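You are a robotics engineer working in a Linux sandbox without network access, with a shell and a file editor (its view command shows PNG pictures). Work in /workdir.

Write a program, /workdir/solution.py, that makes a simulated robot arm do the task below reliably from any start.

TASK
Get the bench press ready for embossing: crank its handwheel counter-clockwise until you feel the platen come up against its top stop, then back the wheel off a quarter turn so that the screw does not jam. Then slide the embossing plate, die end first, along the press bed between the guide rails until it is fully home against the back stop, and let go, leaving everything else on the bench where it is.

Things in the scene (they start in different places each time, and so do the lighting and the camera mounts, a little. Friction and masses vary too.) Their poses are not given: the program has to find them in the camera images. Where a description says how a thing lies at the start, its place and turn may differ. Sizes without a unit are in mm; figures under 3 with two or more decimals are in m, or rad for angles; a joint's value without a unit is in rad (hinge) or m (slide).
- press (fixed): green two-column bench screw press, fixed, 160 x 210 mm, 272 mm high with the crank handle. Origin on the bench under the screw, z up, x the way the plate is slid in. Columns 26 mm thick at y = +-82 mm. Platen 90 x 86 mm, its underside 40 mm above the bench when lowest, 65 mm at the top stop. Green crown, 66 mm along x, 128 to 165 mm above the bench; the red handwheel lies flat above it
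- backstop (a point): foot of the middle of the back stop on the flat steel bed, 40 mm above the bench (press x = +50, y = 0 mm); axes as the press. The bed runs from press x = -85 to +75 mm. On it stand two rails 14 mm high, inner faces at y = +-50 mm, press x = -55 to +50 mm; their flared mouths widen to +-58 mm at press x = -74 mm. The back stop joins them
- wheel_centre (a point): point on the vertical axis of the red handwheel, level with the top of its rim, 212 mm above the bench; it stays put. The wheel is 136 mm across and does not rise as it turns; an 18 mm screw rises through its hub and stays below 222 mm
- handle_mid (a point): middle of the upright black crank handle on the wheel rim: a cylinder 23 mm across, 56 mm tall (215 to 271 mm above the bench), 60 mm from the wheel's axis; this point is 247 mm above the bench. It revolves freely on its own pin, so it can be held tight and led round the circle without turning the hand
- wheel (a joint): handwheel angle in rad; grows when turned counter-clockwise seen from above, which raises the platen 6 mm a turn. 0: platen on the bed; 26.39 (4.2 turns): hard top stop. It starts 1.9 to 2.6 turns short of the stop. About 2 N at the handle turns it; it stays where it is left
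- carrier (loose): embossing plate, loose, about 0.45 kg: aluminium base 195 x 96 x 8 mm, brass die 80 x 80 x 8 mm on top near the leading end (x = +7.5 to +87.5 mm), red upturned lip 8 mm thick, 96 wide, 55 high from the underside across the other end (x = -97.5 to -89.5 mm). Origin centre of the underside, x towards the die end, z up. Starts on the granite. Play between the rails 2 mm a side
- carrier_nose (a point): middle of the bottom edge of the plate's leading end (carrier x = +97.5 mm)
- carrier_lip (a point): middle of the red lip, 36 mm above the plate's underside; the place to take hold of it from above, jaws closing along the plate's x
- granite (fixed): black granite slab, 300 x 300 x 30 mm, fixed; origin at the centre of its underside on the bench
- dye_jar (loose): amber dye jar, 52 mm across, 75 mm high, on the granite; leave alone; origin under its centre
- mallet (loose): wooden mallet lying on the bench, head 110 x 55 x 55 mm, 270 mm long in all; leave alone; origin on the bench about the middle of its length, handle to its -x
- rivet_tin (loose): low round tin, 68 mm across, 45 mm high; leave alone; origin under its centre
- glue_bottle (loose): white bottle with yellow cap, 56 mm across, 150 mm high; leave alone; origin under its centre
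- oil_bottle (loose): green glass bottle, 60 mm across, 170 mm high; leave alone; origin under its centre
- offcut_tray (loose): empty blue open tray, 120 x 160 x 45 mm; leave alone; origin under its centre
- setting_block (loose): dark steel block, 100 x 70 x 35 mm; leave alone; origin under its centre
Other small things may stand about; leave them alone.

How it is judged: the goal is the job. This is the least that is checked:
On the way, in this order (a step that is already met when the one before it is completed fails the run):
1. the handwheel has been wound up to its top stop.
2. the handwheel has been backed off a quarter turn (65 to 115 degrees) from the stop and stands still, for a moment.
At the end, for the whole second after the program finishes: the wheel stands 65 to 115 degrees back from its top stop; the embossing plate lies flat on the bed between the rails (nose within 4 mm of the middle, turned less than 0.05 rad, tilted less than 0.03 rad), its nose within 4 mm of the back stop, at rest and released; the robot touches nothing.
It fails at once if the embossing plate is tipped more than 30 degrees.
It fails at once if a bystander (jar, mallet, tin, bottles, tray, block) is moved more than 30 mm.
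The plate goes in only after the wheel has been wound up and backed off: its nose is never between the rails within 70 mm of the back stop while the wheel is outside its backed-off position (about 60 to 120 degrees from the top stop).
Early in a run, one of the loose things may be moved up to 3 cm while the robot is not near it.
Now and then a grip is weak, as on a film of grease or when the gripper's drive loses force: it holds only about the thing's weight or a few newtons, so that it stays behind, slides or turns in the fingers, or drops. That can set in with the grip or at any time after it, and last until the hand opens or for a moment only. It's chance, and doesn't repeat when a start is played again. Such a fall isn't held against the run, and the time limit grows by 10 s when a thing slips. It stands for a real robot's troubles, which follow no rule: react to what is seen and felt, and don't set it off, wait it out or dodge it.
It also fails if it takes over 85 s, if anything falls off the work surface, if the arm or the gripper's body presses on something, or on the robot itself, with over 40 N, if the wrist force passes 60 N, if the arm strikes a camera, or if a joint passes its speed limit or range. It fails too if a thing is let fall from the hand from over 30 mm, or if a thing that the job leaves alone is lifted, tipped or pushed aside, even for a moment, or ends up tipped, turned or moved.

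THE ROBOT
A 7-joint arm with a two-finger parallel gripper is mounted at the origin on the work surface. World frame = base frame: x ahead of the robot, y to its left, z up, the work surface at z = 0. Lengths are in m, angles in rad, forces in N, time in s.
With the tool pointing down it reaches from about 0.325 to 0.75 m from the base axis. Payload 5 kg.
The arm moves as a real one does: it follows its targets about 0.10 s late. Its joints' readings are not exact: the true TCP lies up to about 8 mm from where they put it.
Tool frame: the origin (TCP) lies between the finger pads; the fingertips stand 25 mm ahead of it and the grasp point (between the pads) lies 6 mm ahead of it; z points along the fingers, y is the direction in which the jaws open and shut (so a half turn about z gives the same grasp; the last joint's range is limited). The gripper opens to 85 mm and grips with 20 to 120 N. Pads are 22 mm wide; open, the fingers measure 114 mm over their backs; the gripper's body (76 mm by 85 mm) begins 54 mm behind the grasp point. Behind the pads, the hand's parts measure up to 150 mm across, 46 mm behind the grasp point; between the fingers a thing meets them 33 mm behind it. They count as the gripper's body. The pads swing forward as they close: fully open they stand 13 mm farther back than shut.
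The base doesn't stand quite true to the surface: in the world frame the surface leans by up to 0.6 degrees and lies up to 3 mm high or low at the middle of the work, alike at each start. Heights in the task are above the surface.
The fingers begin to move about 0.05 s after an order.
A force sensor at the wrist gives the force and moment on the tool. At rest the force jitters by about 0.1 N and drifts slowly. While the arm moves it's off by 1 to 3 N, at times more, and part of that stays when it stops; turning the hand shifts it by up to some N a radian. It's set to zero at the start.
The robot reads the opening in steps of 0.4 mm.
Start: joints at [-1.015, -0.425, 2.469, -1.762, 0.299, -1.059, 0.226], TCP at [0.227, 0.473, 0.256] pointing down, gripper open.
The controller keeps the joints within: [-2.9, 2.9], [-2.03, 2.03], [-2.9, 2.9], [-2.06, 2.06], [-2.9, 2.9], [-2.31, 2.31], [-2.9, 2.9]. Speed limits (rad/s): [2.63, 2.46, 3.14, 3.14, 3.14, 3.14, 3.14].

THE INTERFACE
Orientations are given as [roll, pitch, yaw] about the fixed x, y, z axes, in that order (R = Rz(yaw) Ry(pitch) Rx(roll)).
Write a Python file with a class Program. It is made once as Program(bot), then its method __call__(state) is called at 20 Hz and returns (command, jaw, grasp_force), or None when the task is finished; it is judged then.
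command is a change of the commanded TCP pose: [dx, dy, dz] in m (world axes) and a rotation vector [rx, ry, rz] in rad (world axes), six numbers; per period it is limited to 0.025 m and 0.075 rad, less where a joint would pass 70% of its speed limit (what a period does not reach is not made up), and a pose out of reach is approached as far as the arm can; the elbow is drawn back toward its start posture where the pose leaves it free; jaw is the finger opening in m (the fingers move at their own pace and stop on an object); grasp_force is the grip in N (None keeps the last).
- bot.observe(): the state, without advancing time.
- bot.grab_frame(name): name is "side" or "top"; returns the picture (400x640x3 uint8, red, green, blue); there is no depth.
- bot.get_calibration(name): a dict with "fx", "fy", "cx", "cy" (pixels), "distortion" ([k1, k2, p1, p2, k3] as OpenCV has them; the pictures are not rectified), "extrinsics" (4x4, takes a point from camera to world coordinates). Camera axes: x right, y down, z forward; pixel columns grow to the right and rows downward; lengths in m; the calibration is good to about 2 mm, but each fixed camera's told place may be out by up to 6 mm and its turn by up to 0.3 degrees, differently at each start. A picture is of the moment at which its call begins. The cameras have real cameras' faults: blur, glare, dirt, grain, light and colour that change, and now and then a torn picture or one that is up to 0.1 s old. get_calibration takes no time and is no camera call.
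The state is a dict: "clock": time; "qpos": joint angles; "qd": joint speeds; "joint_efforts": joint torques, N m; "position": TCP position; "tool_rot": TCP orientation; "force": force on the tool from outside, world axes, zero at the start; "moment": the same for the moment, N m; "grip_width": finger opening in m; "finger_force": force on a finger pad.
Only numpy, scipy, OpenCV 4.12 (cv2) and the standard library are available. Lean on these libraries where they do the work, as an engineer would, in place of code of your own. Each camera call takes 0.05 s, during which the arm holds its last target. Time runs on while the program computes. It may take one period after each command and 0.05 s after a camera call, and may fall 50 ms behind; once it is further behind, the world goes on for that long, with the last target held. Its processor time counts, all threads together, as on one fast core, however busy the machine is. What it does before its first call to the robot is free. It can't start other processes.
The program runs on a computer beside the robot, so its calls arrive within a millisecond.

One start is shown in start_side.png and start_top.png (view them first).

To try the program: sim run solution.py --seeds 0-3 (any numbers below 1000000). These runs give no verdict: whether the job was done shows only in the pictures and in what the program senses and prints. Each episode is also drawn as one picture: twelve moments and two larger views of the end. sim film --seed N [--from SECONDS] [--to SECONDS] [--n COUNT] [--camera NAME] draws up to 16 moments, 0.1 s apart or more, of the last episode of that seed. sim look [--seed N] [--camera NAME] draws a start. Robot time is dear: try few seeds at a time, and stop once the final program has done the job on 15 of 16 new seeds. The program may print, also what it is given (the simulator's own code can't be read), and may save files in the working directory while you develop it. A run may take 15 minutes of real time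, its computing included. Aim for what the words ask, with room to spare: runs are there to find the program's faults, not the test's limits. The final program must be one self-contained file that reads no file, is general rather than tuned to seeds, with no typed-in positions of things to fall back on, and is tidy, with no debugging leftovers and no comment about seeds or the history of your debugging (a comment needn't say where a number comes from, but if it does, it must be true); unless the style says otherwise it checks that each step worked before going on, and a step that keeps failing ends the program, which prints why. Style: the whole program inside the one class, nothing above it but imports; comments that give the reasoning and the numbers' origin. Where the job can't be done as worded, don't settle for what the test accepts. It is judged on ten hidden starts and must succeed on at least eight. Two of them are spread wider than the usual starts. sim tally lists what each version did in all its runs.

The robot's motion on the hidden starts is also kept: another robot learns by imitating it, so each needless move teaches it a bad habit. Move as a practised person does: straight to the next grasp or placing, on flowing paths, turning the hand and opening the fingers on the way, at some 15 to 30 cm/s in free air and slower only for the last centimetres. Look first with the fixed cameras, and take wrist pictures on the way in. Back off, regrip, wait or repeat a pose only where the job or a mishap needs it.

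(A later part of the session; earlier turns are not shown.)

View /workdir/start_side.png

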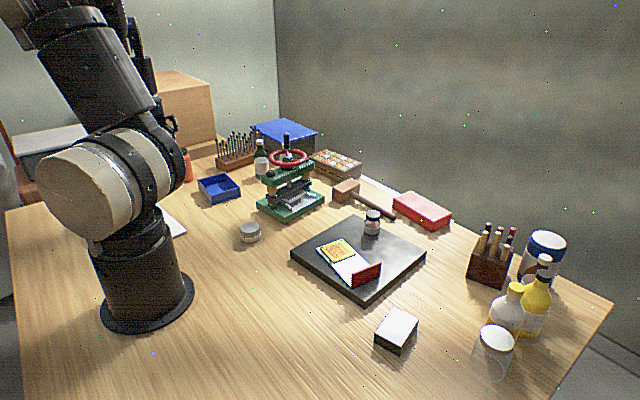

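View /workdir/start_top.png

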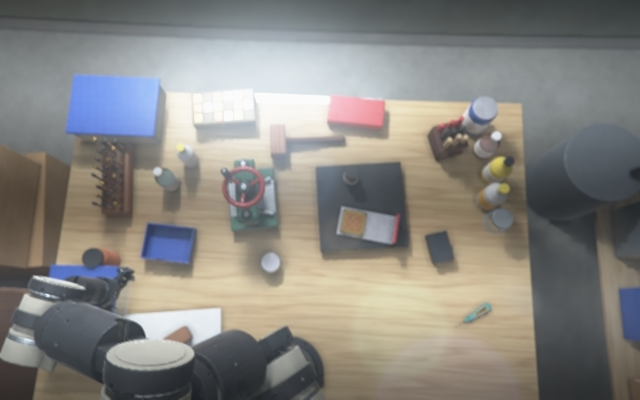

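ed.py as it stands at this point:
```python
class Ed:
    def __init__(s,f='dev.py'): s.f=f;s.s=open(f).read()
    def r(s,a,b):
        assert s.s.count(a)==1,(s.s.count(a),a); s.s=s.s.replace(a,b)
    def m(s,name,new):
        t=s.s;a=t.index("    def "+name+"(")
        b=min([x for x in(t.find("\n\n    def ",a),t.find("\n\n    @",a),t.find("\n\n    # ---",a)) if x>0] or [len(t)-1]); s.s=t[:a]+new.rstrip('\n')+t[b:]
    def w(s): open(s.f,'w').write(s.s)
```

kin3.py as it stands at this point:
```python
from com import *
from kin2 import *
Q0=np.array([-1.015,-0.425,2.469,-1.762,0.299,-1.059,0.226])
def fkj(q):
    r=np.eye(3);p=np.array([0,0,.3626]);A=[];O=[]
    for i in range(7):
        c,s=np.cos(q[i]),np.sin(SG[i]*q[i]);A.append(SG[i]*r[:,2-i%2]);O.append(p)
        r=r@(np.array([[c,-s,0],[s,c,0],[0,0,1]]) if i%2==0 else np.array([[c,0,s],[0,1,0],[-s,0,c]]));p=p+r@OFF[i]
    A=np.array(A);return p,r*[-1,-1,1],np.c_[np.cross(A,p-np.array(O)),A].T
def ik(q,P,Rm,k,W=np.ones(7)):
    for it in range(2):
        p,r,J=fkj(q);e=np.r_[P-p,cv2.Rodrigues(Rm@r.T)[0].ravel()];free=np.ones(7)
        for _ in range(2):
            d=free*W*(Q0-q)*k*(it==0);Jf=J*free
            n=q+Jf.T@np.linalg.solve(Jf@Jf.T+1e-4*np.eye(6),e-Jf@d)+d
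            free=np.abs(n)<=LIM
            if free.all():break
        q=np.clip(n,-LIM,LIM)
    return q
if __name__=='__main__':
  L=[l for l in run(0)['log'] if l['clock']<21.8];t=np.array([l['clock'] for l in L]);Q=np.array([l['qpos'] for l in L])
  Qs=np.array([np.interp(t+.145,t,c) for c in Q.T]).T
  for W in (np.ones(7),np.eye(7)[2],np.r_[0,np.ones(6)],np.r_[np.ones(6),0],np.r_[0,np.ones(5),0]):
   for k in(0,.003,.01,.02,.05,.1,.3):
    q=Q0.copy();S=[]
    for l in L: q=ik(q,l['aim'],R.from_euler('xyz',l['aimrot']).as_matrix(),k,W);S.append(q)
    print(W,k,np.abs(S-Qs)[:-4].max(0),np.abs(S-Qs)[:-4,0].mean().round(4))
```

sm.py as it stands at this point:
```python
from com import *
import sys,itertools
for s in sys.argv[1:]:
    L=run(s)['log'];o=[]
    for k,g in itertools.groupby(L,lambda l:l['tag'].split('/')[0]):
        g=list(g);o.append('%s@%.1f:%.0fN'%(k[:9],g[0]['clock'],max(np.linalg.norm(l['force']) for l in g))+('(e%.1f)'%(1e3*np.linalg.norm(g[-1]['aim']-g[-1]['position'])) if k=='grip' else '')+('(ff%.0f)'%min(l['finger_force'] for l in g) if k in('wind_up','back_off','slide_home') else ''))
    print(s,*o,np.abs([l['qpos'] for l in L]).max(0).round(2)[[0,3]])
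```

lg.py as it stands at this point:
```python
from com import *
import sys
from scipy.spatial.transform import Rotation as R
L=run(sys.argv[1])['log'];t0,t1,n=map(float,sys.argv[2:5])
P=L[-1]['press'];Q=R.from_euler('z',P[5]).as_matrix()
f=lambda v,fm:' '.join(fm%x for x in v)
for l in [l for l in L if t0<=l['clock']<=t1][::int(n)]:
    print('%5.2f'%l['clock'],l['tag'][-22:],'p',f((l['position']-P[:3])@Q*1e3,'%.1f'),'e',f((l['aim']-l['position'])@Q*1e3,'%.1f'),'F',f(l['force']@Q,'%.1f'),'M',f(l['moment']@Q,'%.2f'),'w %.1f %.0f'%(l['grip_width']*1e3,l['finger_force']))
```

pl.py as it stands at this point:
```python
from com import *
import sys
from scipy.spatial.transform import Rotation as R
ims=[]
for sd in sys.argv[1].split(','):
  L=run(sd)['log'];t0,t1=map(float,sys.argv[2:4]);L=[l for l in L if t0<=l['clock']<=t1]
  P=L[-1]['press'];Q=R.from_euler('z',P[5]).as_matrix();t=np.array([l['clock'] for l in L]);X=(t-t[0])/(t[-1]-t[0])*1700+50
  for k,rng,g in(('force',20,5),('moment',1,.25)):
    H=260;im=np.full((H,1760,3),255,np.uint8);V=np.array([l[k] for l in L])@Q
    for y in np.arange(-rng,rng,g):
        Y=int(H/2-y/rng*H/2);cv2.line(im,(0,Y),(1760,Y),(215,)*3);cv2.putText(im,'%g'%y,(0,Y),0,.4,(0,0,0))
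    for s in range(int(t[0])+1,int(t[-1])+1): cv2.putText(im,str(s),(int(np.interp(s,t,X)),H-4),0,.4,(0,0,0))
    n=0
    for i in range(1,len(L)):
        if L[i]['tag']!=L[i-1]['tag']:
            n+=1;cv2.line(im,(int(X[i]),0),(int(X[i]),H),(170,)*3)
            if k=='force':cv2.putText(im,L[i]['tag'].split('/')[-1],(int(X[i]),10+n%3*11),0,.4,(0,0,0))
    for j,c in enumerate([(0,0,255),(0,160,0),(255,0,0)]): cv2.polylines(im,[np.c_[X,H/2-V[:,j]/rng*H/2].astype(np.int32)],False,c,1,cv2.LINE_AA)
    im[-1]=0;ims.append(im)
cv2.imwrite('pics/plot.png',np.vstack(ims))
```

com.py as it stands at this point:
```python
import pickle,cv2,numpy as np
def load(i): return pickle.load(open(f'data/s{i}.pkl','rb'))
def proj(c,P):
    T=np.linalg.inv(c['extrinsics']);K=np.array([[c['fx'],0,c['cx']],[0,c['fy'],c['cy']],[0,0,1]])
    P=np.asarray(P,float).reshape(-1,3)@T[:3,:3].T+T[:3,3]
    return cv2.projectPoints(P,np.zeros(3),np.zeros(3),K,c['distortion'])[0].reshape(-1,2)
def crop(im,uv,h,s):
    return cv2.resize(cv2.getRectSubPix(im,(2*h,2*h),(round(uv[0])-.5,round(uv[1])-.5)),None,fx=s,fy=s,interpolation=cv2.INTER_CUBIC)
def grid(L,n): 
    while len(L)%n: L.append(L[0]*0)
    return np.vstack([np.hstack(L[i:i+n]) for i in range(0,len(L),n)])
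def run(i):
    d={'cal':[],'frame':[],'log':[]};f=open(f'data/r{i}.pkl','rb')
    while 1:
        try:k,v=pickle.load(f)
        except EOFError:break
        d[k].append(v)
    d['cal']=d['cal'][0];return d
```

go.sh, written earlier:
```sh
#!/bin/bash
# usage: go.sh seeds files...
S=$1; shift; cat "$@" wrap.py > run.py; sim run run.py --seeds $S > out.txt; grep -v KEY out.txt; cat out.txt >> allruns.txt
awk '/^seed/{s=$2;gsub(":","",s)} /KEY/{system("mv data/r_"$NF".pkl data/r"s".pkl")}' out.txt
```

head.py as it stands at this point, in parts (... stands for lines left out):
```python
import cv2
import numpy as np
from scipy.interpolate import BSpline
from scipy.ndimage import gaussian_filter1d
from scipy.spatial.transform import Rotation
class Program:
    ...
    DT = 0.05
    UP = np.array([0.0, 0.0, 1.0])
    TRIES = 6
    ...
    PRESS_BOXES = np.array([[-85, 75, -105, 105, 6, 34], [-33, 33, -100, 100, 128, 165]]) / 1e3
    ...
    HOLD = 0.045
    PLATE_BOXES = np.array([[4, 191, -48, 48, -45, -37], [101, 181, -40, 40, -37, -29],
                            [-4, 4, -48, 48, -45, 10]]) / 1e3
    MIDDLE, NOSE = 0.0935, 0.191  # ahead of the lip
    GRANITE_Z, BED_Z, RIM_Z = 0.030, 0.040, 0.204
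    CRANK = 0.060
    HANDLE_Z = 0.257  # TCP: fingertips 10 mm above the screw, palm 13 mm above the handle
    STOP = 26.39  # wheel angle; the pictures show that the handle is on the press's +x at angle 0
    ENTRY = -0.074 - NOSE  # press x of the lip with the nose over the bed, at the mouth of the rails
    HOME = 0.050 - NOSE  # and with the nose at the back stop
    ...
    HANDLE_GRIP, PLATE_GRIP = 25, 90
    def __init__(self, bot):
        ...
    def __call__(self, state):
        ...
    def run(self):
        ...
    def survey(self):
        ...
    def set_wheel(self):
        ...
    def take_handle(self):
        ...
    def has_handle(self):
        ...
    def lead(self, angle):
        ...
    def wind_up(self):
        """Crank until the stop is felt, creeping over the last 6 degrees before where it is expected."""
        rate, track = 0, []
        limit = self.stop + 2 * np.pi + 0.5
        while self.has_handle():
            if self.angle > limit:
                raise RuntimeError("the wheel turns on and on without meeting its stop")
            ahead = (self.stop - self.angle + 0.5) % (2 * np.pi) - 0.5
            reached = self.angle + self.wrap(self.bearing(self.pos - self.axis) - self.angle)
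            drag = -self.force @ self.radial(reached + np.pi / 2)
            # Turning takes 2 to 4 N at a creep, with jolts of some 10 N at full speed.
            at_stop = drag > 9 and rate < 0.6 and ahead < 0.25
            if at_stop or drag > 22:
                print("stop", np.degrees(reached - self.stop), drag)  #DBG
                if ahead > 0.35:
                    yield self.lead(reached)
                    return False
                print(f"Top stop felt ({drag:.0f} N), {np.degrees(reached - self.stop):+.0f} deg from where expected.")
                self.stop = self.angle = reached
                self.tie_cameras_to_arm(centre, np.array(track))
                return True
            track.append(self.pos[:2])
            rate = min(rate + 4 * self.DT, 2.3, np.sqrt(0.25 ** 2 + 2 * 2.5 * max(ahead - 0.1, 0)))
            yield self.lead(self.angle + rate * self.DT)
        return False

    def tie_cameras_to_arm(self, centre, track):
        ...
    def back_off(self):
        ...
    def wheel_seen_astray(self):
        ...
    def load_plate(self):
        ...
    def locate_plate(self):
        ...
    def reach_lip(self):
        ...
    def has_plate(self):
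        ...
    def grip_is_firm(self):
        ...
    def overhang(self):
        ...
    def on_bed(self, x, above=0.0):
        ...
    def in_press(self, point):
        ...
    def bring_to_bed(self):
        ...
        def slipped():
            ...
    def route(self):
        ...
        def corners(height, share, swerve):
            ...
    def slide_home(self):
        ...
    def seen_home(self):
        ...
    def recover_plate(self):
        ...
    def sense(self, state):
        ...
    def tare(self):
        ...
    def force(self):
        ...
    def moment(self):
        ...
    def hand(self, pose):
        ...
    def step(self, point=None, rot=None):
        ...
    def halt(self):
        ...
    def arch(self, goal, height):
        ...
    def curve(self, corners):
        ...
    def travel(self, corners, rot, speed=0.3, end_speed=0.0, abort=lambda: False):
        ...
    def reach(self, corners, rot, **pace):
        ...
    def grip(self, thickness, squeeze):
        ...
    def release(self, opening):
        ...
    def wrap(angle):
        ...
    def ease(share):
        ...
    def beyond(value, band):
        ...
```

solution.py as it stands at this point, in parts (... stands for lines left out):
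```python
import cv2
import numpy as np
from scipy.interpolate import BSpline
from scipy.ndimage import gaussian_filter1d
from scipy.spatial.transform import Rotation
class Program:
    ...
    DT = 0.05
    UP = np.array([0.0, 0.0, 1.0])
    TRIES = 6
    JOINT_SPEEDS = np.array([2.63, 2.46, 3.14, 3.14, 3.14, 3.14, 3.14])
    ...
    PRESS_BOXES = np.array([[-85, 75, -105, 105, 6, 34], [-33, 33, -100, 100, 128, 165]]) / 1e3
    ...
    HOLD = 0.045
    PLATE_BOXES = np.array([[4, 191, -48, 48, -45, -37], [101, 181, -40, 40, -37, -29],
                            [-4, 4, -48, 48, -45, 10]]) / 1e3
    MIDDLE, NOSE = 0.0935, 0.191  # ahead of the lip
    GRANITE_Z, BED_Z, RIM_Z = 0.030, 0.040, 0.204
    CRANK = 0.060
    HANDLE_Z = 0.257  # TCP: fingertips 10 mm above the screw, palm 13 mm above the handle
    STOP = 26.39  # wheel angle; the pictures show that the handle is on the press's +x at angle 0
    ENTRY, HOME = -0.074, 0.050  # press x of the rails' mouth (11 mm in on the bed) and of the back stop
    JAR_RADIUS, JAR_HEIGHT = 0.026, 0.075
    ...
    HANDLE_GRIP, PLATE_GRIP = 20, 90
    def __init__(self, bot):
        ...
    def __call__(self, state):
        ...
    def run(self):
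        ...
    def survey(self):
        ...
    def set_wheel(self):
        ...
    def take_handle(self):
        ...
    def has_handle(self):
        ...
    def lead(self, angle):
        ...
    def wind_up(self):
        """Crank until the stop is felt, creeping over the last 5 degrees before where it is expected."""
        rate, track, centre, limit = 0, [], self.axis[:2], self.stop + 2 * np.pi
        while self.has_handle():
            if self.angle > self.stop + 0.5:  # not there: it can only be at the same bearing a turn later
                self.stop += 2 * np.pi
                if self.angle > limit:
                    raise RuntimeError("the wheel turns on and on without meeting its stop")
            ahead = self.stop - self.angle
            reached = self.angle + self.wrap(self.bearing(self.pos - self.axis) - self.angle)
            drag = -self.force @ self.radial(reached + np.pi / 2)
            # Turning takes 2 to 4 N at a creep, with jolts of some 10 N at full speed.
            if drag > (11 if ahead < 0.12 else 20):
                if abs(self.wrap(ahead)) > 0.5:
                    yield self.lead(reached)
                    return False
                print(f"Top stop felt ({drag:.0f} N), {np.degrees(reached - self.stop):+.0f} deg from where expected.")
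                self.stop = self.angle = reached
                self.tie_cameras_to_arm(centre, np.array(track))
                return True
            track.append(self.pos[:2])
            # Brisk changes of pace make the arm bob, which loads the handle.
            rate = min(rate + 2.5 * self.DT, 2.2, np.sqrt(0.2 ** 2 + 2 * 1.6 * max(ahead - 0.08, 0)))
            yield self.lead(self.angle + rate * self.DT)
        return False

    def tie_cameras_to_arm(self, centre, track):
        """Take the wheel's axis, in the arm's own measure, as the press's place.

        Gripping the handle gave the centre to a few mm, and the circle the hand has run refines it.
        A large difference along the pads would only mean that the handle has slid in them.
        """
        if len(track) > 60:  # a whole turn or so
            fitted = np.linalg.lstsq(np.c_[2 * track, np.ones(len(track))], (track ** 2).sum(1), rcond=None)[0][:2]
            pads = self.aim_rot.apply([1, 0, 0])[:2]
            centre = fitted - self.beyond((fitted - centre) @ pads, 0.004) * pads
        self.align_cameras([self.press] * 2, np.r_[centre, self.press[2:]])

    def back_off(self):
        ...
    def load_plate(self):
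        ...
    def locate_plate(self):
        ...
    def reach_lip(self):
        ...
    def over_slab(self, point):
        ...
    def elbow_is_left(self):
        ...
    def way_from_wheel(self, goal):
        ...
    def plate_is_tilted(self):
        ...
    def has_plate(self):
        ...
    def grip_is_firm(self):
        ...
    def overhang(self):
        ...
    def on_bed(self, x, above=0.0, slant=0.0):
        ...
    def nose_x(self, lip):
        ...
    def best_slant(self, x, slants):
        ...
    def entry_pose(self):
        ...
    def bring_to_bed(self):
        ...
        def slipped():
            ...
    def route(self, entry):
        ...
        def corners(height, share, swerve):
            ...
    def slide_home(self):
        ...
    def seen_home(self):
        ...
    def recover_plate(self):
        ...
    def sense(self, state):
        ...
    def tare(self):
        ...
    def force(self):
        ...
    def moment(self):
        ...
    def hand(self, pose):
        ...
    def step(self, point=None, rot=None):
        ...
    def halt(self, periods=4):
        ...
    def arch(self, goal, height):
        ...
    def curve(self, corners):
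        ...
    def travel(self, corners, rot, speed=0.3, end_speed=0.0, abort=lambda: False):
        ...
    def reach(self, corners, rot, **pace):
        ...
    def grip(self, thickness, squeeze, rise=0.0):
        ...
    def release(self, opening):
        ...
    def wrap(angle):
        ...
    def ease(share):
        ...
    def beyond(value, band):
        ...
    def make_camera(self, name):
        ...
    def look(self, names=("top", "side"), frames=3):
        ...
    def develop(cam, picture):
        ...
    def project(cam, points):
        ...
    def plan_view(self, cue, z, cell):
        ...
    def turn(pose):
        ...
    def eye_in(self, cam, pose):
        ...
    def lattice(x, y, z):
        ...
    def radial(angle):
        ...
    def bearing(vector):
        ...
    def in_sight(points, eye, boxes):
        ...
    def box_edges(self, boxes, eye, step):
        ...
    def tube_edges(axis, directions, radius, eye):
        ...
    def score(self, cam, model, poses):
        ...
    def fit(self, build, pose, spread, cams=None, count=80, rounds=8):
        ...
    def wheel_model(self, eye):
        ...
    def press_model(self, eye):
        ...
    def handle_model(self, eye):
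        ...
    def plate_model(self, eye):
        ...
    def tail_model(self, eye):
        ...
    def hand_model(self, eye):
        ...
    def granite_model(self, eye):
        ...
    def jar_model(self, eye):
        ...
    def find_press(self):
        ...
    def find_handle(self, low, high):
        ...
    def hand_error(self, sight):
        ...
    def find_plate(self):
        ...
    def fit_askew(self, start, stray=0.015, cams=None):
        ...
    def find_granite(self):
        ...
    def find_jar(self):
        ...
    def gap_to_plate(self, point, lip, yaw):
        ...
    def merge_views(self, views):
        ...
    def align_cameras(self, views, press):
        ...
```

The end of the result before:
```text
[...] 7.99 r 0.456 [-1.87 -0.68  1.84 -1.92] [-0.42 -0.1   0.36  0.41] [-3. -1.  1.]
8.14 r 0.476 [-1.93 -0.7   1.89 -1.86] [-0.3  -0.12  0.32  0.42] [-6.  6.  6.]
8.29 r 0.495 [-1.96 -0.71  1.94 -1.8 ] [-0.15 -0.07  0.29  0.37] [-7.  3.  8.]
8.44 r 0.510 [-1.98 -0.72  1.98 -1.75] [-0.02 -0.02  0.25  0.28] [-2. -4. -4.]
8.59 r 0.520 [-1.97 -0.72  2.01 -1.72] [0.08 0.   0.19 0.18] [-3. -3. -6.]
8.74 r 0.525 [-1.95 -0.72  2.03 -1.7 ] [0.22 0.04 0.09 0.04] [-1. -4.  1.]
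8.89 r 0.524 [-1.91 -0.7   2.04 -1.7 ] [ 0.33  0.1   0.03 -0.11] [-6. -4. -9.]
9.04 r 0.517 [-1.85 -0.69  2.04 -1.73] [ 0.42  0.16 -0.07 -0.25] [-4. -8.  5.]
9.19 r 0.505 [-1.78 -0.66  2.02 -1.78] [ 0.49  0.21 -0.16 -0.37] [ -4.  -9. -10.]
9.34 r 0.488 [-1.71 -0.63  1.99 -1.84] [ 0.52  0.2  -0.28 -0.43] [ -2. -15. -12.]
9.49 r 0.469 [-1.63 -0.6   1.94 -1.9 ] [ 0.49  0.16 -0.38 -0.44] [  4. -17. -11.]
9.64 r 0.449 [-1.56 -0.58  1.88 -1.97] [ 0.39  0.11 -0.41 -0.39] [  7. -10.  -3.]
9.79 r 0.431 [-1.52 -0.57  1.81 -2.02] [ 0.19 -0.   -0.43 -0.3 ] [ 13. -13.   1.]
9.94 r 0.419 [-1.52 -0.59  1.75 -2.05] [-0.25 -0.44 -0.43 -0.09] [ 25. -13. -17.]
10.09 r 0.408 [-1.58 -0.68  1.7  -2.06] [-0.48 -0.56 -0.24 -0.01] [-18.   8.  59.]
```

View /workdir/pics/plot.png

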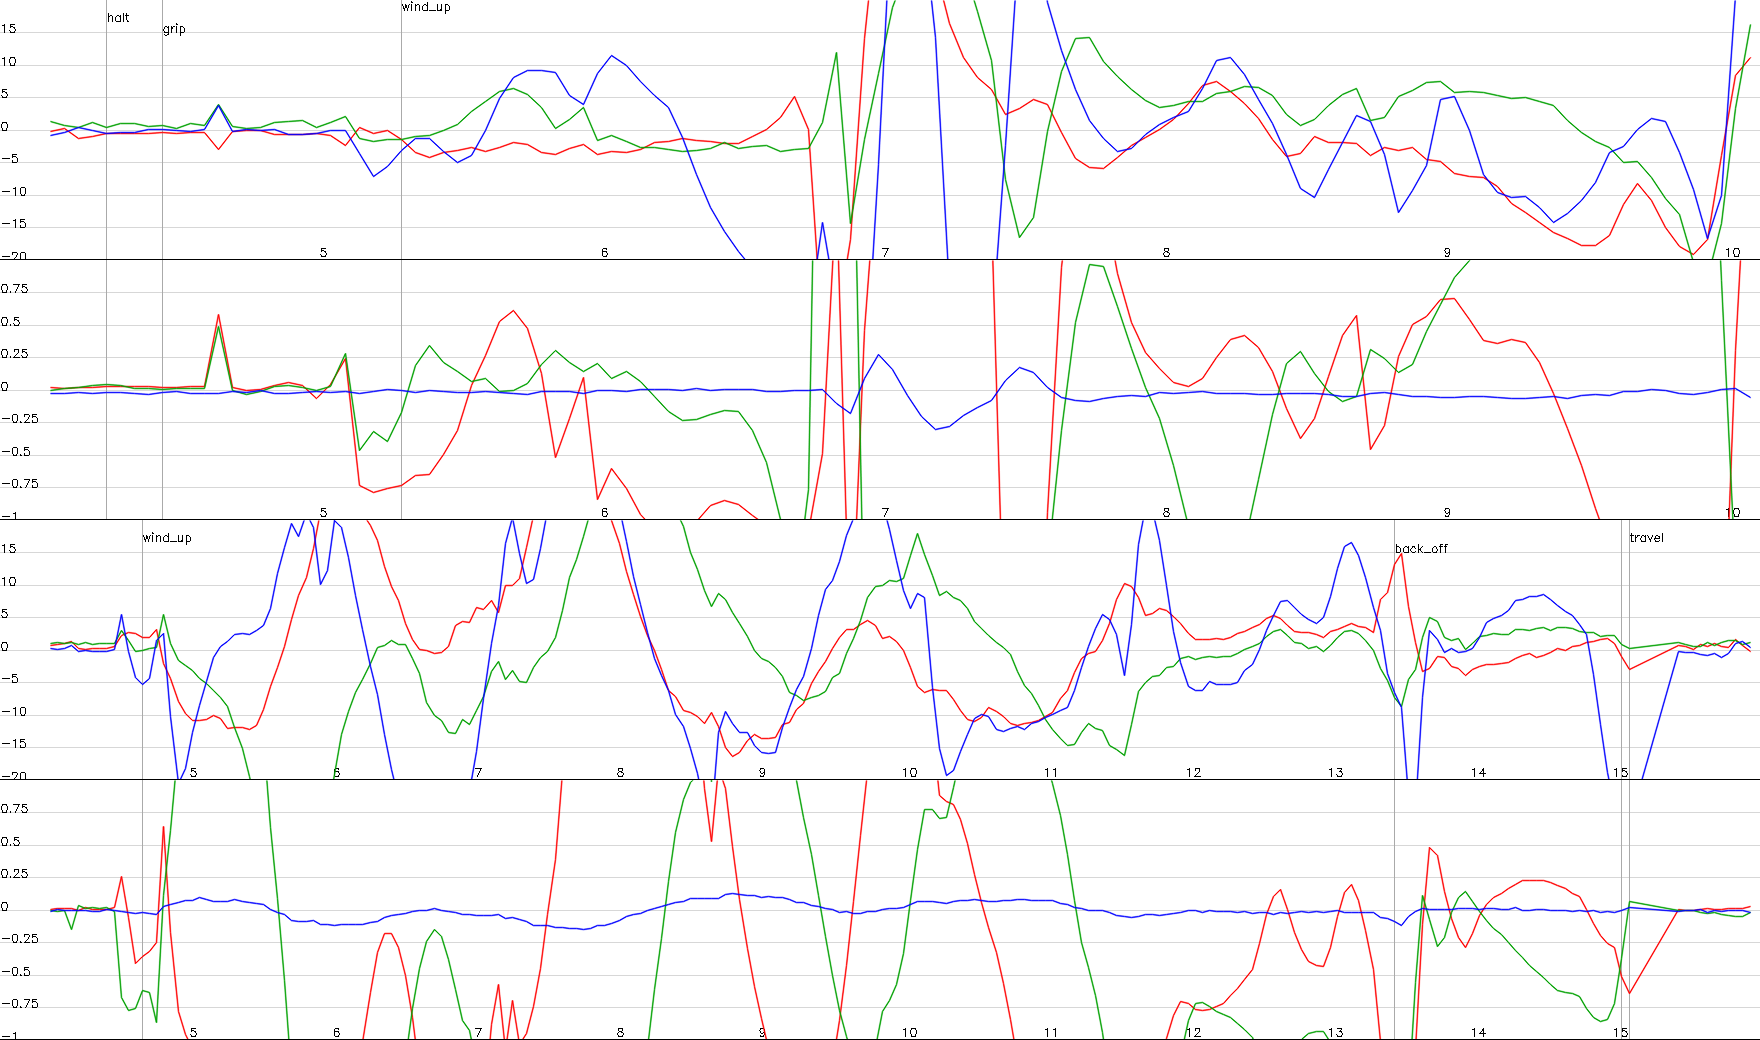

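```bash
cd /workdir; export OMP_NUM_THREADS=1; python3 - <<'E'
from ed import Ed
e=Ed()
e.r('''            # Brisk changes of pace make the arm bob, which loads the handle.
            rate = min(rate + 2.5 * self.DT, 2.2, np.sqrt(0.2 ** 2 + 2 * 1.6 * max(ahead - 0.08, 0)))
''','''            # The closing fingers may have nudged the wheel unfelt. The centre then lies off along the
            # tangent, which shows as a growing radial load and is taken out over the first quarter turn.
            outward = self.force @ self.radial(reached) * max(1 - (self.angle - first) / (np.pi / 2), 0)
            self.axis = self.axis + 3e-5 * outward * self.radial(reached + np.pi / 2)
            strained = np.linalg.norm(self.force) > 28 and rate > 0.8
            rate = min(rate + (-2 if strained else 1.6) * self.DT, self.crank_rate())
''')
e.r("        rate, track, centre, limit = 0, [], self.axis[:2], self.stop + 2 * np.pi\n","        rate, track = 0, []\n        first, centre, limit = self.angle, self.axis[:2], self.stop + 2 * np.pi\n")
e.r('"""Crank until the stop is felt, creeping over the last 5 degrees before where it is expected."""','"""Crank until the stop is felt. False if the handle is lost or sticks elsewhere."""')
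e.r("    def tie_cameras_to_arm",'''    def crank_rate(self):
        """The fastest rad/s from which gentle braking (brisk braking makes the arm bob) meets every limit ahead.

        The last 5 degrees before the stop are crept. Within 0.46 m of the base the elbow reaches its
        limit and the shoulder has to swing instead, which at speed wrenches the handle.
        """
        ahead = np.linspace(0, 1.5, 76)
        handle = self.axis + self.CRANK * self.radial(self.angle + ahead)
        limits = np.where(np.hypot(handle[:, 0], handle[:, 1]) < 0.46, 0.6, 2.1)
        limits[self.angle + ahead > self.stop - 0.09] = 0.2
        return np.sqrt(limits ** 2 + 2 * 1.6 * ahead).min()

    def tie_cameras_to_arm''')
e.w()
E
cat > kin7.py <<'E'
from kin3 import *
import re,sys
from multiprocessing import Pool
ns={};exec(re.sub(r'.*#DBG\n','',open('dev.py').read()),ns);P=ns['Program'];W=np.r_[0,np.ones(5),0];U=P.UP
def f(i):
    u=np.random.default_rng(i).uniform;s=P.__new__(P);q=Q0.copy();p,r,_=fkj(q)
    s.aim=s.pos=p;s.aim_rot=R.from_matrix(r);s.speed=s.jaw=s.squeeze=s.held_higher=0;s.trail=[p]*3;s.zero={'force':np.zeros(3)};s.state={'force':np.zeros(3),'qd':np.zeros(7),'qpos':q}
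    while 1:
        s.press=np.array([u(.45,.66),u(.03,.36),0,0,0,1.57+u(-.35,.35)]);s.plate=np.array([u(.33,.65),u(-.5,-.22),.075,0,0,1.57+u(-.45,.45)])
        if np.hypot(*s.plate[:2])<.75 and np.hypot(*s.press[:2])<.7 and s.press[1]-s.plate[1]>.42:break
    s.granite=s.plate.copy();s.jar=np.array([2,0,0.]);s.reach=s.travel
    stop=s.press[5]+26.39;a=stop-u(1.9,2.6)*6.283;s.axis=s.press[:3]+.257*U;g=s.axis+.06*s.radial(a);s.stop=stop;s.angle=a
    def crank():
        while s.angle<stop: s.angle+=s.crank_rate()*.05;yield s.step(s.axis+.06*s.radial(s.angle))
        for k in range(42): yield s.step(s.axis+.06*s.radial(stop-1.57*s.ease(k/30)))
    def carry():
        yield from s.halt(17);e=s.entry_pose();yield from s.travel(s.route(e),s.hand(e),.2);yield from s.halt(15)
    o=[];H=[np.zeros(7)]*2
    for ph in(lambda:s.travel(s.arch(g,.342),s.hand([0,0,0,0,0,s.bearing(g-[-.11,-.86,0])])),crank,s.reach_lip,carry,lambda:s.travel([s.on_bed(.05)[:3]],s.aim_rot,.08)):
        v=e=0
        for _ in ph():
            n=ik(q,s.aim,s.aim_rot.as_matrix(),.021,W);qd=(n-q)/.05;q=n;H=H[1:]+[qd];s.state.update(qd=H[0],qpos=q)
            v=max(v,np.abs(qd/P.JOINT_SPEEDS).max());e=max(e,np.linalg.norm(fkj(q)[0]-s.aim))
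        o+=[v,e*1e3]
    return np.r_[s.press[:2],s.plate[:2],o,q[1]]
if __name__=='__main__':
  with Pool(4) as p: X=np.array(p.map(f,range(240)))
  np.set_printoptions(precision=2,threshold=99999);b=(X[:,4:14:2].max(1)>.7)|(X[:,5:14:2].max(1)>3);print(b.sum(),(X[:,-1]>0).sum());Y=X[b];print(Y[np.argsort(Y[:,1])])
E
python3 kin7.py; ./go.sh 103 dev.py; ./go.sh 100 dev.py; python3 sm.py 103 100
```

```text
43 183
[[   0.48    0.03    0.45   -0.5     0.72    0.76    0.31    0.02    0.3     0.      0.56    0.01    0.12    0.      0.53]
 [   0.48    0.03    0.35   -0.43    1.28    1.43    0.31    0.01    0.76    0.05    0.49    0.      0.11    0.      0.52]
 [   0.51    0.05    0.46   -0.46    0.87    1.11    0.31    0.06    0.6     0.04    0.37    0.      0.12    0.      0.57]
 [   0.58    0.06    0.44   -0.49    0.73    0.33    0.17    0.      0.5     0.01    0.25    0.      0.05    0.      0.8 ]
 [   0.46    0.08    0.53   -0.37    0.37    0.01    0.21    0.01    0.74    0.02    0.7     0.01    0.1     0.      0.52]
 [   0.58    0.09    0.39   -0.36    0.36    0.01    0.18    0.      0.76    0.01    0.15    0.      0.05    0.      0.84]
 [   0.45    0.1     0.63   -0.39    0.86    0.32    0.3     0.01    0.47    0.01    0.81    0.02    0.11    0.      0.52]
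 [   0.65    0.1     0.38   -0.36    0.33    0.      0.22    0.      0.78    0.01    0.24    0.      0.07    0.      1.  ]
 [   0.46    0.1     0.62   -0.41    0.8     0.23    0.29    0.01    0.71    0.02    0.73    0.01    0.11    0.      0.52]
 [   0.5     0.1     0.52   -0.44    1.19    4.27    0.31    0.13    0.66    0.04    0.19    0.      0.13    0.      0.62]
 [   0.5     0.12    0.5    -0.35    0.84    0.58    0.32    0.04    0.58    0.02    0.68    0.01    0.09    0.      0.52]
 [   0.47    0.12    0.57   -0.37    0.31    0.      0.25    0.01    1.41    0.92    0.75    0.02    0.09    0.      0.52]
 [   0.51    0.12    0.33   -0.41    0.34    0.      0.26    0.      0.8     0.02    0.3     0.      0.11    0.      0.58]
 [   0.53    0.13    0.58   -0.29    0.71    0.16    0.21    0.      0.35    0.      0.17    0.      0.06    0.     -0.77]
 [   0.46    0.13    0.33   -0.38    0.31    0.      0.24    0.01    1.14    0.09    0.34    0.      0.1     0.      0.52]
 [   0.5     0.13    0.36   -0.33    0.74    0.11    0.26    0.      1.07    0.05    0.17    0.      0.06    0.      0.73]
 [   0.5     0.13    0.38   -0.35    0.33    0.      0.29    0.      0.76    0.06    0.15    0.      0.06    0.      0.75]
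 [   0.47    0.14    0.34   -0.38    0.94    0.25    0.27    0.01    1.88    8.03    0.33    0.      0.11    0.      0.53]
 [   0.6     0.15    0.35   -0.33    0.33    0.      0.19    0.      1.24    0.06    0.38    0.      0.07    0.      0.75]
 [   0.47    0.15    0.38   -0.45    0.29    0.      0.27    0.01    0.95    0.3     0.51    0.      0.1     0.      0.52]
 [   0.62    0.17    0.34   -0.29    0.29    0.      0.2     0.      2.95  116.71    0.21   76.72    0.06    0.     -0.89]
 [   0.5     0.17    0.52   -0.28    0.26    0.      0.25    0.      0.36    0.      0.88    0.37    0.12    0.07   -1.15]
 [   0.47    0.17    0.46   -0.36    0.3     0.      0.31    0.01    1.16    0.4     0.24    0.      0.15    0.      0.58]
 [   0.55    0.19    0.37   -0.37    0.3     0.      0.18    0.      0.78    0.02    0.31    0.      0.08    0.      0.66]
 [   0.47    0.19    0.43   -0.24    0.28    0.      0.32    0.02    0.47    0.01    0.9     4.71    0.18    4.69   -1.69]
 [   0.47    0.19    0.47   -0.26    0.38    0.01    0.32    0.01    0.38    0.      0.94   29.34    0.94   31.18   -1.72]
 [   0.45    0.2     0.33   -0.38    0.27    0.      0.29    0.      1.      0.53    0.31    0.      0.12    0.      0.54]
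 [   0.65    0.2     0.36   -0.33    0.39    0.02    0.24    0.      1.07    0.19    0.26    0.      0.07    0.      1.03]
 [   0.46    0.21    0.42   -0.22    0.21    0.      0.31    0.02    1.19    2.44    0.35    0.06    0.09    0.02   -0.9 ]
 [   0.58    0.22    0.33   -0.35    0.27    0.      0.19    0.      1.2     0.17    0.27    0.      0.06    0.      0.81]
 [   0.54    0.22    0.35   -0.23    0.29    0.      0.17    0.     32.06 1005.22    0.67 1058.97    0.01 1092.82   -0.  ]
 [   0.63    0.23    0.34   -0.23    0.32    0.      0.22    0.     22.59  910.95    9.84  764.86    0.01  583.76    1.27]
 [   0.59    0.23    0.36   -0.23    0.26    0.      0.2     0.      8.21  320.75    0.35    0.06    0.1     0.     -1.  ]
 [   0.6     0.26    0.35   -0.31    0.27    0.      0.21    0.      1.52   29.16    0.2     0.01    0.05    0.     -0.99]
 [   0.47    0.26    0.36   -0.34    0.24    0.      0.23    0.      0.95    0.1     0.35    0.      0.09    0.      0.54]
 [   0.53    0.27    0.36   -0.23    0.26    0.      0.18    0.     10.19  355.07    0.28    0.04    0.09    0.     -1.  ]
 [   0.47    0.27    0.35   -0.24    0.21    0.      0.22    0.     15.75  933.42    0.12  901.6     0.    944.95   -0.11]
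 [   0.64    0.27    0.52   -0.31    0.76    2.84    0.28    0.01    0.41    0.01    0.23    0.      0.05    0.     -0.97]
 [   0.61    0.28    0.36   -0.23    0.25    0.      0.22    0.      6.67  304.47    0.27    0.07    0.08    0.     -1.02]
 [   0.57    0.28    0.34   -0.35    0.28    0.      0.2     0.      1.1     0.2     0.22    0.      0.05    0.      0.86]
 [   0.58    0.29    0.38   -0.26    0.29    0.      0.21    0.      0.57   32.86    3.52   32.86    0.05    0.     -0.92]
 [   0.6     0.3     0.34   -0.34    0.35    0.01    0.22    0.      1.1     0.14    0.24    0.      0.05    0.      0.84]
 [   0.51    0.32    0.4    -0.26    0.22    0.      0.18    0.      0.85    0.64    0.43    0.09    0.08    0.     -0.89]]
seed 103: ran (40.01 s, 0.16 s of it while the program computed)
  peaks (forces smoothed over 0.04 s; joint_speed as a share of its limit): {'wrist_N': 52.82, 'joint_speed': 0.54}
  printed:
    survey 1.452 0.984 1.712
    hand [-5.245  3.839  0.   ] 1.025
    axis0 [  0.838  -9.862 258.164]
    stop -3.431 15.469
    Top stop felt (15 N), -3 deg from where expected.
    plate [ 0.448 -0.462  0.072 -0.     0.     1.684] [-0.198 -8.995 -3.267] 1.354
    route 0.02 0.026
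    The plate slipped or stuck: taking hold again.
    askew [ 0.447 -0.461  0.082  0.     0.     1.684] [ 0.449 -0.456  0.071  0.     0.     1.715] 1.032
    route 0.02 0.026
    touch 3.868 0.0
    home [-144.362   -0.361   88.892] 3.362 0.0
    Back stop felt (10 N), -3 mm from where expected.
    seen [ 2.689 -2.284  0.   ] 0.878
    Done: the wheel is backed off and the plate is home.
    CHECK wheel back 92.204 1.444
seed 103 drawn, picture: /workdir/pics/film_48_103.png
1 run
seed 100: ran (29.3 s, 0.15 s of it while the program computed)
  peaks (forces smoothed over 0.04 s; joint_speed as a share of its limit): {'wrist_N': 48.39, 'joint_speed': 0.33}
  printed:
    survey 1.407 1.004 1.505
    hand [ 1.252 -0.826 -0.   ] 1.154
    axis0 [ -1.213   0.885 257.373]
    stop -1.285 13.744
    Top stop felt (14 N), -1 deg from where expected.
    plate [ 0.565 -0.289  0.07   0.     0.     1.757] [ 9.206 10.758 -5.312] 1.275
    route 0.0 0.073
    touch 2.594 0.0
    home [-135.97     0.096   87.867] -5.03 0.0
    Back stop felt (8 N), +5 mm from where expected.
    seen [-4.937  1.8    0.   ] 1.009
    Done: the wheel is backed off and the plate is home.
    CHECK wheel back 92.711 1.368
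seed 100 drawn, picture: /workdir/pics/film_49_100.png
1 run
103 take_hand@0.0:8N wind_up@5.3:57N(ff20) back_off@23.2:22N(ff26) @24.8:8N reach_lip@24.8:21N grip@29.7:4N(e1.8) bring_to_@30.5:3N recover_p@30.6:3N reach_lip@31.1:1N grip@31.5:2N(e1.6) bring_to_@32.3:7N slide_hom@34.9:11N(ff88) release@37.6:15N reach@37.8:2N @38.6:1N [2.09 2.06]
100 take_hand@0.0:24N wind_up@4.7:50N(ff20) back_off@14.3:29N(ff22) @15.9:17N reach_lip@15.9:19N grip@19.9:4N(e0.6) bring_to_@20.8:6N slide_hom@23.6:9N(ff89) release@26.9:15N reach@27.1:3N @27.9:1N [2.89 1.98]
```

```bash
cd /workdir; python3 lg.py 100 4.0 4.8 1; python3 lg.py 100 4.8 8.4 3; python3 pl.py 103 5 25; python3 - <<'E'
from com import *
np.set_printoptions(precision=2,suppress=True,linewidth=200)
L=[l for l in run(103)['log'] if l['tag']=='wind_up'];k=int(np.argmax([np.linalg.norm(l['force']) for l in L]))
for l in L[max(k-22,0):k+14]: print('%.2f r %.3f'%(l['clock'],np.hypot(*l['position'][:2])),l['qpos'][:4],l['qd'][:4],l['force'].round(0),'z %.1f %.1f'%(l['position'][2]*1e3,l['aim'][2]*1e3),round(l['finger_force']))
E
```

View /workdir/pics/plot.png

```text
 4.00 take_handle/grip/halt p -49.0 -37.1 256.9 e -0.8 0.3 0.1 F 2.0 1.3 1.6 M -0.00 -0.32 0.00 w 49.0 1
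 4.05 take_handle/grip p -49.2 -37.1 257.0 e -0.5 0.2 -0.0 F 0.9 0.8 0.1 M 0.01 -0.00 -0.01 w 47.1 0
 4.10 take_handle/grip p -49.4 -37.0 257.2 e -0.4 0.1 -0.2 F 0.9 0.9 -0.0 M 0.01 -0.01 0.00 w 47.1 0
 4.15 take_handle/grip p -49.4 -36.8 257.4 e -0.3 -0.0 -0.4 F 0.8 1.1 0.4 M 0.02 0.00 -0.00 w 44.1 0
 4.20 take_handle/grip p -49.2 -36.9 257.5 e -0.5 0.0 -0.5 F 1.5 1.0 0.6 M 0.01 -0.15 -0.00 w 41.1 0
 4.25 take_handle/grip p -49.1 -36.9 257.6 e -0.6 0.0 -0.6 F -0.0 1.0 -0.3 M -0.00 0.04 -0.01 w 38.1 0
 4.30 take_handle/grip p -49.2 -36.9 257.7 e -0.6 0.0 -0.7 F 0.3 1.3 0.1 M 0.02 0.01 -0.00 w 35.2 0
 4.35 take_handle/grip p -49.2 -36.9 257.6 e -0.5 -0.0 -0.6 F 0.4 0.9 -0.1 M 0.00 0.02 -0.01 w 32.2 0
 4.40 take_handle/grip p -49.3 -36.9 257.5 e -0.5 -0.0 0.0 F 0.1 1.0 -0.1 M 0.01 0.01 -0.01 w 29.2 0
 4.45 take_handle/grip p -49.3 -36.9 257.4 e -0.4 -0.0 0.0 F 0.2 1.1 -0.3 M 0.01 0.02 0.00 w 26.2 0
 4.50 take_handle/grip p -49.5 -36.9 257.3 e -0.2 -0.0 0.0 F 0.5 1.0 0.0 M 0.02 -0.01 -0.01 w 23.9 0
 4.55 take_handle/grip p -49.5 -36.8 257.4 e -0.3 -0.1 0.0 F 2.1 3.0 5.4 M 0.26 -0.67 -0.01 w 22.4 20
 4.60 take_handle/grip p -49.5 -36.8 257.5 e -0.2 -0.1 -0.1 F 2.6 1.5 -0.1 M -0.06 -0.77 -0.02 w 22.4 20
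 4.65 take_handle/grip p -49.5 -36.7 257.5 e -0.2 -0.2 -0.2 F 2.5 -0.2 -4.2 M -0.41 -0.75 -0.03 w 22.4 20
 4.70 wind_up p -49.5 -36.7 257.5 e -0.0 -0.3 -0.2 F 1.8 0.1 -5.6 M -0.35 -0.60 -0.02 w 22.4 20
 4.75 wind_up p -49.5 -36.7 257.5 e 0.4 -0.6 -0.3 F 1.8 0.2 -4.9 M -0.31 -0.60 -0.03 w 22.4 20
 4.80 wind_up p -49.5 -36.7 257.5 e 0.9 -1.0 -0.2 F 2.9 0.4 -0.2 M -0.27 -0.81 -0.03 w 22.4 20
 4.80 wind_up p -49.5 -36.7 257.5 e 0.9 -1.0 -0.2 F 2.9 0.4 -0.2 M -0.27 -0.81 -0.03 w 22.4 20
 4.95 wind_up p -48.6 -37.7 257.7 e 2.9 -2.3 -0.5 F -3.7 0.7 -11.1 M -0.32 0.50 0.03 w 22.4 20
 5.10 wind_up p -46.4 -40.3 257.7 e 5.6 -3.9 -0.9 F -9.4 -2.6 -10.6 M -0.89 1.45 0.08 w 22.4 21
 5.25 wind_up p -41.8 -45.3 257.8 e 8.1 -3.8 -1.0 F -10.0 -4.4 -0.5 M -1.14 1.46 0.06 w 22.4 22
 5.40 wind_up p -34.9 -50.9 257.9 e 11.1 -2.5 -1.0 F -9.0 -6.0 2.9 M -1.43 1.29 0.06 w 22.4 22
 5.55 wind_up p -25.4 -56.1 258.1 e 14.3 -0.4 -1.1 F -9.7 -12.2 2.9 M -2.48 1.41 0.06 w 22.4 22
 5.70 wind_up p -12.9 -60.1 258.3 e 17.0 2.9 -1.3 F -7.5 -19.1 2.7 M -3.53 1.00 0.04 w 22.4 22
 5.85 wind_up p 2.6 -61.3 258.3 e 18.4 8.0 -1.0 F -1.6 -16.7 13.7 M -3.05 -0.06 -0.01 w 22.4 23
 6.00 wind_up p 18.9 -57.9 258.3 e 18.2 14.7 -0.4 F 2.8 -17.7 19.8 M -3.16 -0.89 -0.04 w 22.4 24
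 6.15 wind_up p 36.4 -47.9 258.6 e 13.6 18.9 -0.3 F 12.9 -21.4 3.9 M -4.04 -2.81 -0.12 w 22.4 23
 6.30 wind_up p 51.1 -31.1 258.2 e 6.5 20.0 0.8 F 12.4 -7.8 22.1 M -1.56 -2.51 -0.09 w 22.4 24
 6.45 wind_up p 58.1 -12.0 258.1 e 0.2 20.6 1.3 F 10.0 -4.7 5.8 M -0.99 -2.10 -0.06 w 22.4 23
 6.60 wind_up p 58.4 8.9 258.0 e -5.9 18.6 1.3 F 4.8 -1.3 -12.7 M -0.65 -1.27 -0.04 w 22.4 22
 6.75 wind_up p 51.6 28.2 257.8 e -11.2 15.2 1.0 F 0.6 -2.6 -24.2 M -1.02 -0.35 0.01 w 22.4 21
 6.90 wind_up p 39.1 43.9 257.5 e -14.6 10.1 0.3 F -2.4 -6.7 -31.7 M -1.92 0.25 0.02 w 22.4 21
 7.05 wind_up p 23.3 54.0 257.4 e -14.7 4.0 -1.0 F -4.2 -15.4 -43.8 M -3.31 0.44 0.01 w 22.4 22
 7.20 wind_up p 8.6 58.0 256.9 e -14.0 0.2 -1.6 F 1.6 -7.9 -23.7 M -1.87 -0.48 -0.02 w 22.4 23
 7.35 wind_up p -4.9 58.2 256.2 e -15.9 -1.8 -1.0 F 3.4 7.9 22.0 M 1.20 -0.93 -0.01 w 22.4 26
 7.50 wind_up p -19.2 55.6 256.3 e -16.4 -5.2 -1.1 F 5.7 -6.1 11.3 M -1.24 -1.29 -0.05 w 22.4 26
 7.65 wind_up p -32.4 49.6 256.7 e -16.5 -11.4 -2.5 F 12.1 -11.7 -24.1 M -2.56 -2.28 -0.12 w 22.4 23
 7.80 wind_up p -46.5 37.0 256.3 e -12.7 -14.7 -2.2 F 8.4 -2.1 13.7 M -0.51 -1.77 -0.08 w 22.4 25
 7.95 wind_up p -56.6 20.3 256.5 e -7.9 -16.9 -2.0 F 13.9 -1.5 17.5 M -0.33 -2.72 -0.10 w 22.4 26
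 8.10 wind_up p -60.9 1.5 256.8 e -2.0 -17.9 -1.9 F 20.4 3.5 12.5 M 0.38 -4.11 -0.14 w 22.4 25
 8.25 wind_up p -59.0 -18.0 257.0 e 4.0 -15.5 -1.1 F 25.2 10.8 27.0 M 1.86 -4.91 -0.15 w 22.4 27
 8.40 wind_up p -51.8 -34.7 257.1 e 7.8 -10.6 0.2 F 24.2 18.3 39.5 M 3.36 -4.93 -0.14 w 22.4 28
8.91 r 0.415 [-1.53 -0.6   1.73 -2.06] [-0.15 -0.24 -0.11 -0.  ] [  6.   2. -21.] z 256.6 254.9 24
8.96 r 0.414 [-1.54 -0.61  1.73 -2.06] [-0.16 -0.22 -0.08  0.  ] [-0.  3.  4.] z 256.3 255.1 27
9.01 r 0.413 [-1.55 -0.62  1.72 -2.06] [-0.15 -0.18 -0.08  0.  ] [-5.  3. 24.] z 256.0 255.4 29
9.06 r 0.412 [-1.56 -0.63  1.72 -2.06] [-0.13 -0.14 -0.09 -0.  ] [-7.  3. 27.] z 256.0 255.6 30
9.11 r 0.412 [-1.56 -0.64  1.72 -2.06] [-0.11 -0.11 -0.09 -0.  ] [-7.  3. 14.] z 256.1 255.6 29
9.16 r 0.411 [-1.57 -0.64  1.71 -2.06] [-0.1 -0.1 -0.1  0. ] [-4.  3. -3.] z 256.3 255.5 27
9.21 r 0.411 [-1.57 -0.65  1.71 -2.06] [-0.1  -0.11 -0.09 -0.  ] [ -1.   2. -16.] z 256.4 255.3 25
9.26 r 0.410 [-1.58 -0.65  1.7  -2.06] [-0.12 -0.12 -0.08 -0.  ] [  2.   3. -21.] z 256.5 255.1 25
9.31 r 0.410 [-1.58 -0.66  1.7  -2.06] [-0.13 -0.13 -0.07 -0.  ] [  1.   4. -18.] z 256.4 254.9 25
9.36 r 0.409 [-1.59 -0.67  1.69 -2.06] [-0.14 -0.12 -0.05  0.  ] [ -1.   3. -11.] z 256.3 254.9 25
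9.41 r 0.409 [-1.6  -0.67  1.69 -2.06] [-0.14 -0.1  -0.03 -0.  ] [-2.  2. -1.] z 256.2 254.9 27
9.46 r 0.409 [-1.6  -0.68  1.69 -2.06] [-0.12 -0.07 -0.03  0.  ] [-2.  1.  7.] z 256.1 255.0 28
9.51 r 0.409 [-1.61 -0.68  1.69 -2.06] [-0.11 -0.03 -0.02  0.  ] [-2.  1.  8.] z 256.1 255.1 28
9.56 r 0.409 [-1.61 -0.68  1.69 -2.06] [-0.09 -0.01 -0.01  0.  ] [-1.  1.  4.] z 256.1 255.1 28
9.61 r 0.409 [-1.62 -0.68  1.69 -2.06] [-0.08  0.01 -0.    0.  ] [-1.  2. -1.] z 256.2 255.0 27
9.66 r 0.409 [-1.62 -0.68  1.69 -2.06] [-0.07  0.03  0.    0.  ] [ 2.  2. -5.] z 256.2 255.0 27
9.71 r 0.409 [-1.63 -0.68  1.69 -2.06] [-0.07  0.04  0.01  0.  ] [ 4.  3. -9.] z 256.3 254.9 26
9.76 r 0.409 [-1.63 -0.67  1.69 -2.06] [-0.08  0.05  0.03 -0.  ] [ 3.  3. -7.] z 256.3 254.8 26
9.81 r 0.409 [-1.63 -0.67  1.69 -2.06] [-0.09  0.05  0.04  0.  ] [4. 4. 1.] z 256.2 254.9 27
9.86 r 0.409 [-1.64 -0.67  1.69 -2.06] [-0.09  0.04  0.04 -0.  ] [ 8.  5. 14.] z 256.0 255.1 28
9.91 r 0.410 [-1.64 -0.67  1.7  -2.06] [-0.1   0.04  0.04 -0.  ] [13.  7. 27.] z 255.9 255.4 29
9.96 r 0.410 [-1.65 -0.67  1.7  -2.06] [-0.1   0.03  0.04  0.  ] [20.  9. 39.] z 255.7 255.8 31
10.01 r 0.410 [-1.65 -0.66  1.7  -2.06] [-0.11  0.03  0.04  0.02] [28. 12. 49.] z 255.6 256.2 33
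10.06 r 0.411 [-1.66 -0.66  1.7  -2.06] [-0.12  0.03  0.06  0.05] [22. 11. 39.] z 255.8 256.5 32
10.11 r 0.412 [-1.67 -0.66  1.71 -2.05] [-0.13  0.02  0.08  0.07] [16.  9. 27.] z 255.9 256.6 30
10.16 r 0.413 [-1.67 -0.66  1.71 -2.05] [-0.13  0.02  0.09  0.07] [11.  8. 24.] z 256.0 256.8 30
10.21 r 0.413 [-1.68 -0.66  1.71 -2.05] [-0.14  0.02  0.09  0.07] [ 6.  7. 23.] z 256.0 257.0 29
10.26 r 0.414 [-1.69 -0.66  1.72 -2.04] [-0.13  0.01  0.08  0.06] [ 4.  5. 21.] z 256.0 257.2 29
10.31 r 0.415 [-1.69 -0.66  1.72 -2.04] [-0.12  0.02  0.07  0.06] [ 3.  4. 16.] z 256.1 257.3 29
10.36 r 0.416 [-1.7  -0.66  1.73 -2.04] [-0.12  0.02  0.07  0.05] [ 2.  4. 11.] z 256.2 257.4 29
10.41 r 0.417 [-1.7  -0.66  1.73 -2.03] [-0.12  0.02  0.07  0.05] [1. 3. 6.] z 256.2 257.4 28
10.46 r 0.418 [-1.71 -0.66  1.73 -2.03] [-0.11  0.02  0.07  0.05] [-0.  3.  4.] z 256.3 257.5 28
10.51 r 0.419 [-1.72 -0.65  1.74 -2.03] [-0.12  0.02  0.07  0.06] [-1.  3.  3.] z 256.3 257.5 28
10.56 r 0.420 [-1.72 -0.65  1.74 -2.03] [-0.12  0.01  0.08  0.07] [-4.  0. -3.] z 256.4 257.5 27
10.61 r 0.421 [-1.73 -0.65  1.75 -2.02] [-0.12  0.01  0.09  0.07] [ -9.  -3. -13.] z 256.5 257.3 26
10.66 r 0.422 [-1.73 -0.65  1.75 -2.02] [-0.12  0.01  0.08  0.06] [ -9.  -4. -13.] z 256.5 257.3 26
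```

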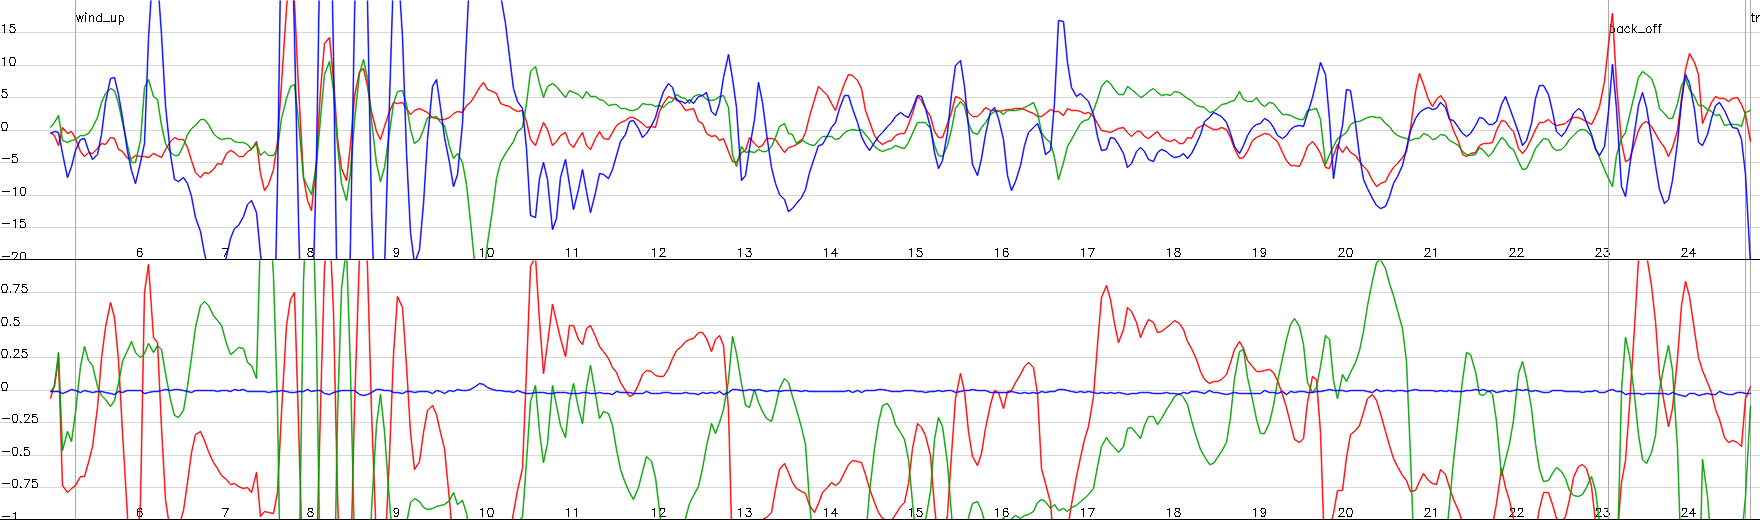

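```bash
cd /workdir; cat > ekf.py <<'E'
from com import *
np.set_printoptions(precision=1,suppress=True,linewidth=200)
for s in(100,103,3,4,6,8,9,10,11,13):
    A=run(s)['log'];L=[l for l in A if l['tag']=='wind_up'];f0=[l for l in A if l['tag']=='take_handle/grip'][0]['force'][:2]
    P=np.array([l['position'][:2] for l in L])*1e3;F=np.array([l['force'][:2] for l in L])-f0
    c=np.linalg.lstsq(np.c_[2*P,np.ones(len(P))],(P**2).sum(1))[0][:2];o=(P-c)/np.linalg.norm(P-c,axis=1)[:,None];fr=(F*o).sum(1);r=np.linalg.norm(P-c,axis=1)
    X=np.c_[o,np.ones(len(P)),fr];w=np.linalg.lstsq(X,r)[0];c=c+w[:2]
    e=c+10*np.array([-o[0,1],o[0,0]]);C=np.eye(2)*36;E=[];ang=np.unwrap(np.arctan2(o[:,1],o[:,0]));ang-=ang[0]
    for p,f in zip(P,F):
        u=(p-e)/np.linalg.norm(p-e);K=C@u/(u@C@u+4);e=e+K*(np.linalg.norm(p-e)+.08*(f@u)-60);C=C-np.outer(K,u@C);E.append(np.linalg.norm(e-c))
    print(s,'R %.1f mm/N %.3f sd %.2f'%(w[2],w[3],np.std(X@w-r)),np.interp(np.radians([5,10,20,30,45,90,180,360]),ang,E))
E
python3 ekf.py
```

```text
100 R 60.1 mm/N -0.026 sd 0.14 [9.9 8.6 5.2 3.6 2.8 1.6 1.2 1. ]
103 R 60.0 mm/N -0.018 sd 0.19 [8.8 6.7 3.9 1.9 1.1 0.6 0.6 0.1]
3 R 60.1 mm/N -0.027 sd 0.11 [9.6 8.  4.5 2.9 2.  1.  0.5 0.5]
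4 R 60.0 mm/N -0.028 sd 0.15 [9.3 7.4 3.7 2.2 1.5 0.4 0.3 0.2]
6 R 60.0 mm/N -0.025 sd 0.14 [8.9 6.6 3.1 1.8 1.2 0.9 1.  0.6]
8 R 60.1 mm/N -0.028 sd 0.14 [9.4 7.5 3.5 2.2 1.4 0.4 0.2 0.1]
9 R 60.1 mm/N -0.026 sd 0.14 [9.1 6.4 2.6 2.  1.5 0.6 0.4 0.3]
10 R 60.0 mm/N -0.026 sd 0.15 [8.8 5.8 1.8 1.3 1.  0.6 0.5 0.3]
11 R 60.1 mm/N -0.026 sd 0.13 [9.7 7.8 3.8 2.  1.  0.7 0.2 0.2]
13 R 60.0 mm/N -0.026 sd 0.16 [9.8 7.8 3.5 2.  1.3 0.8 0.4 0.5]
```

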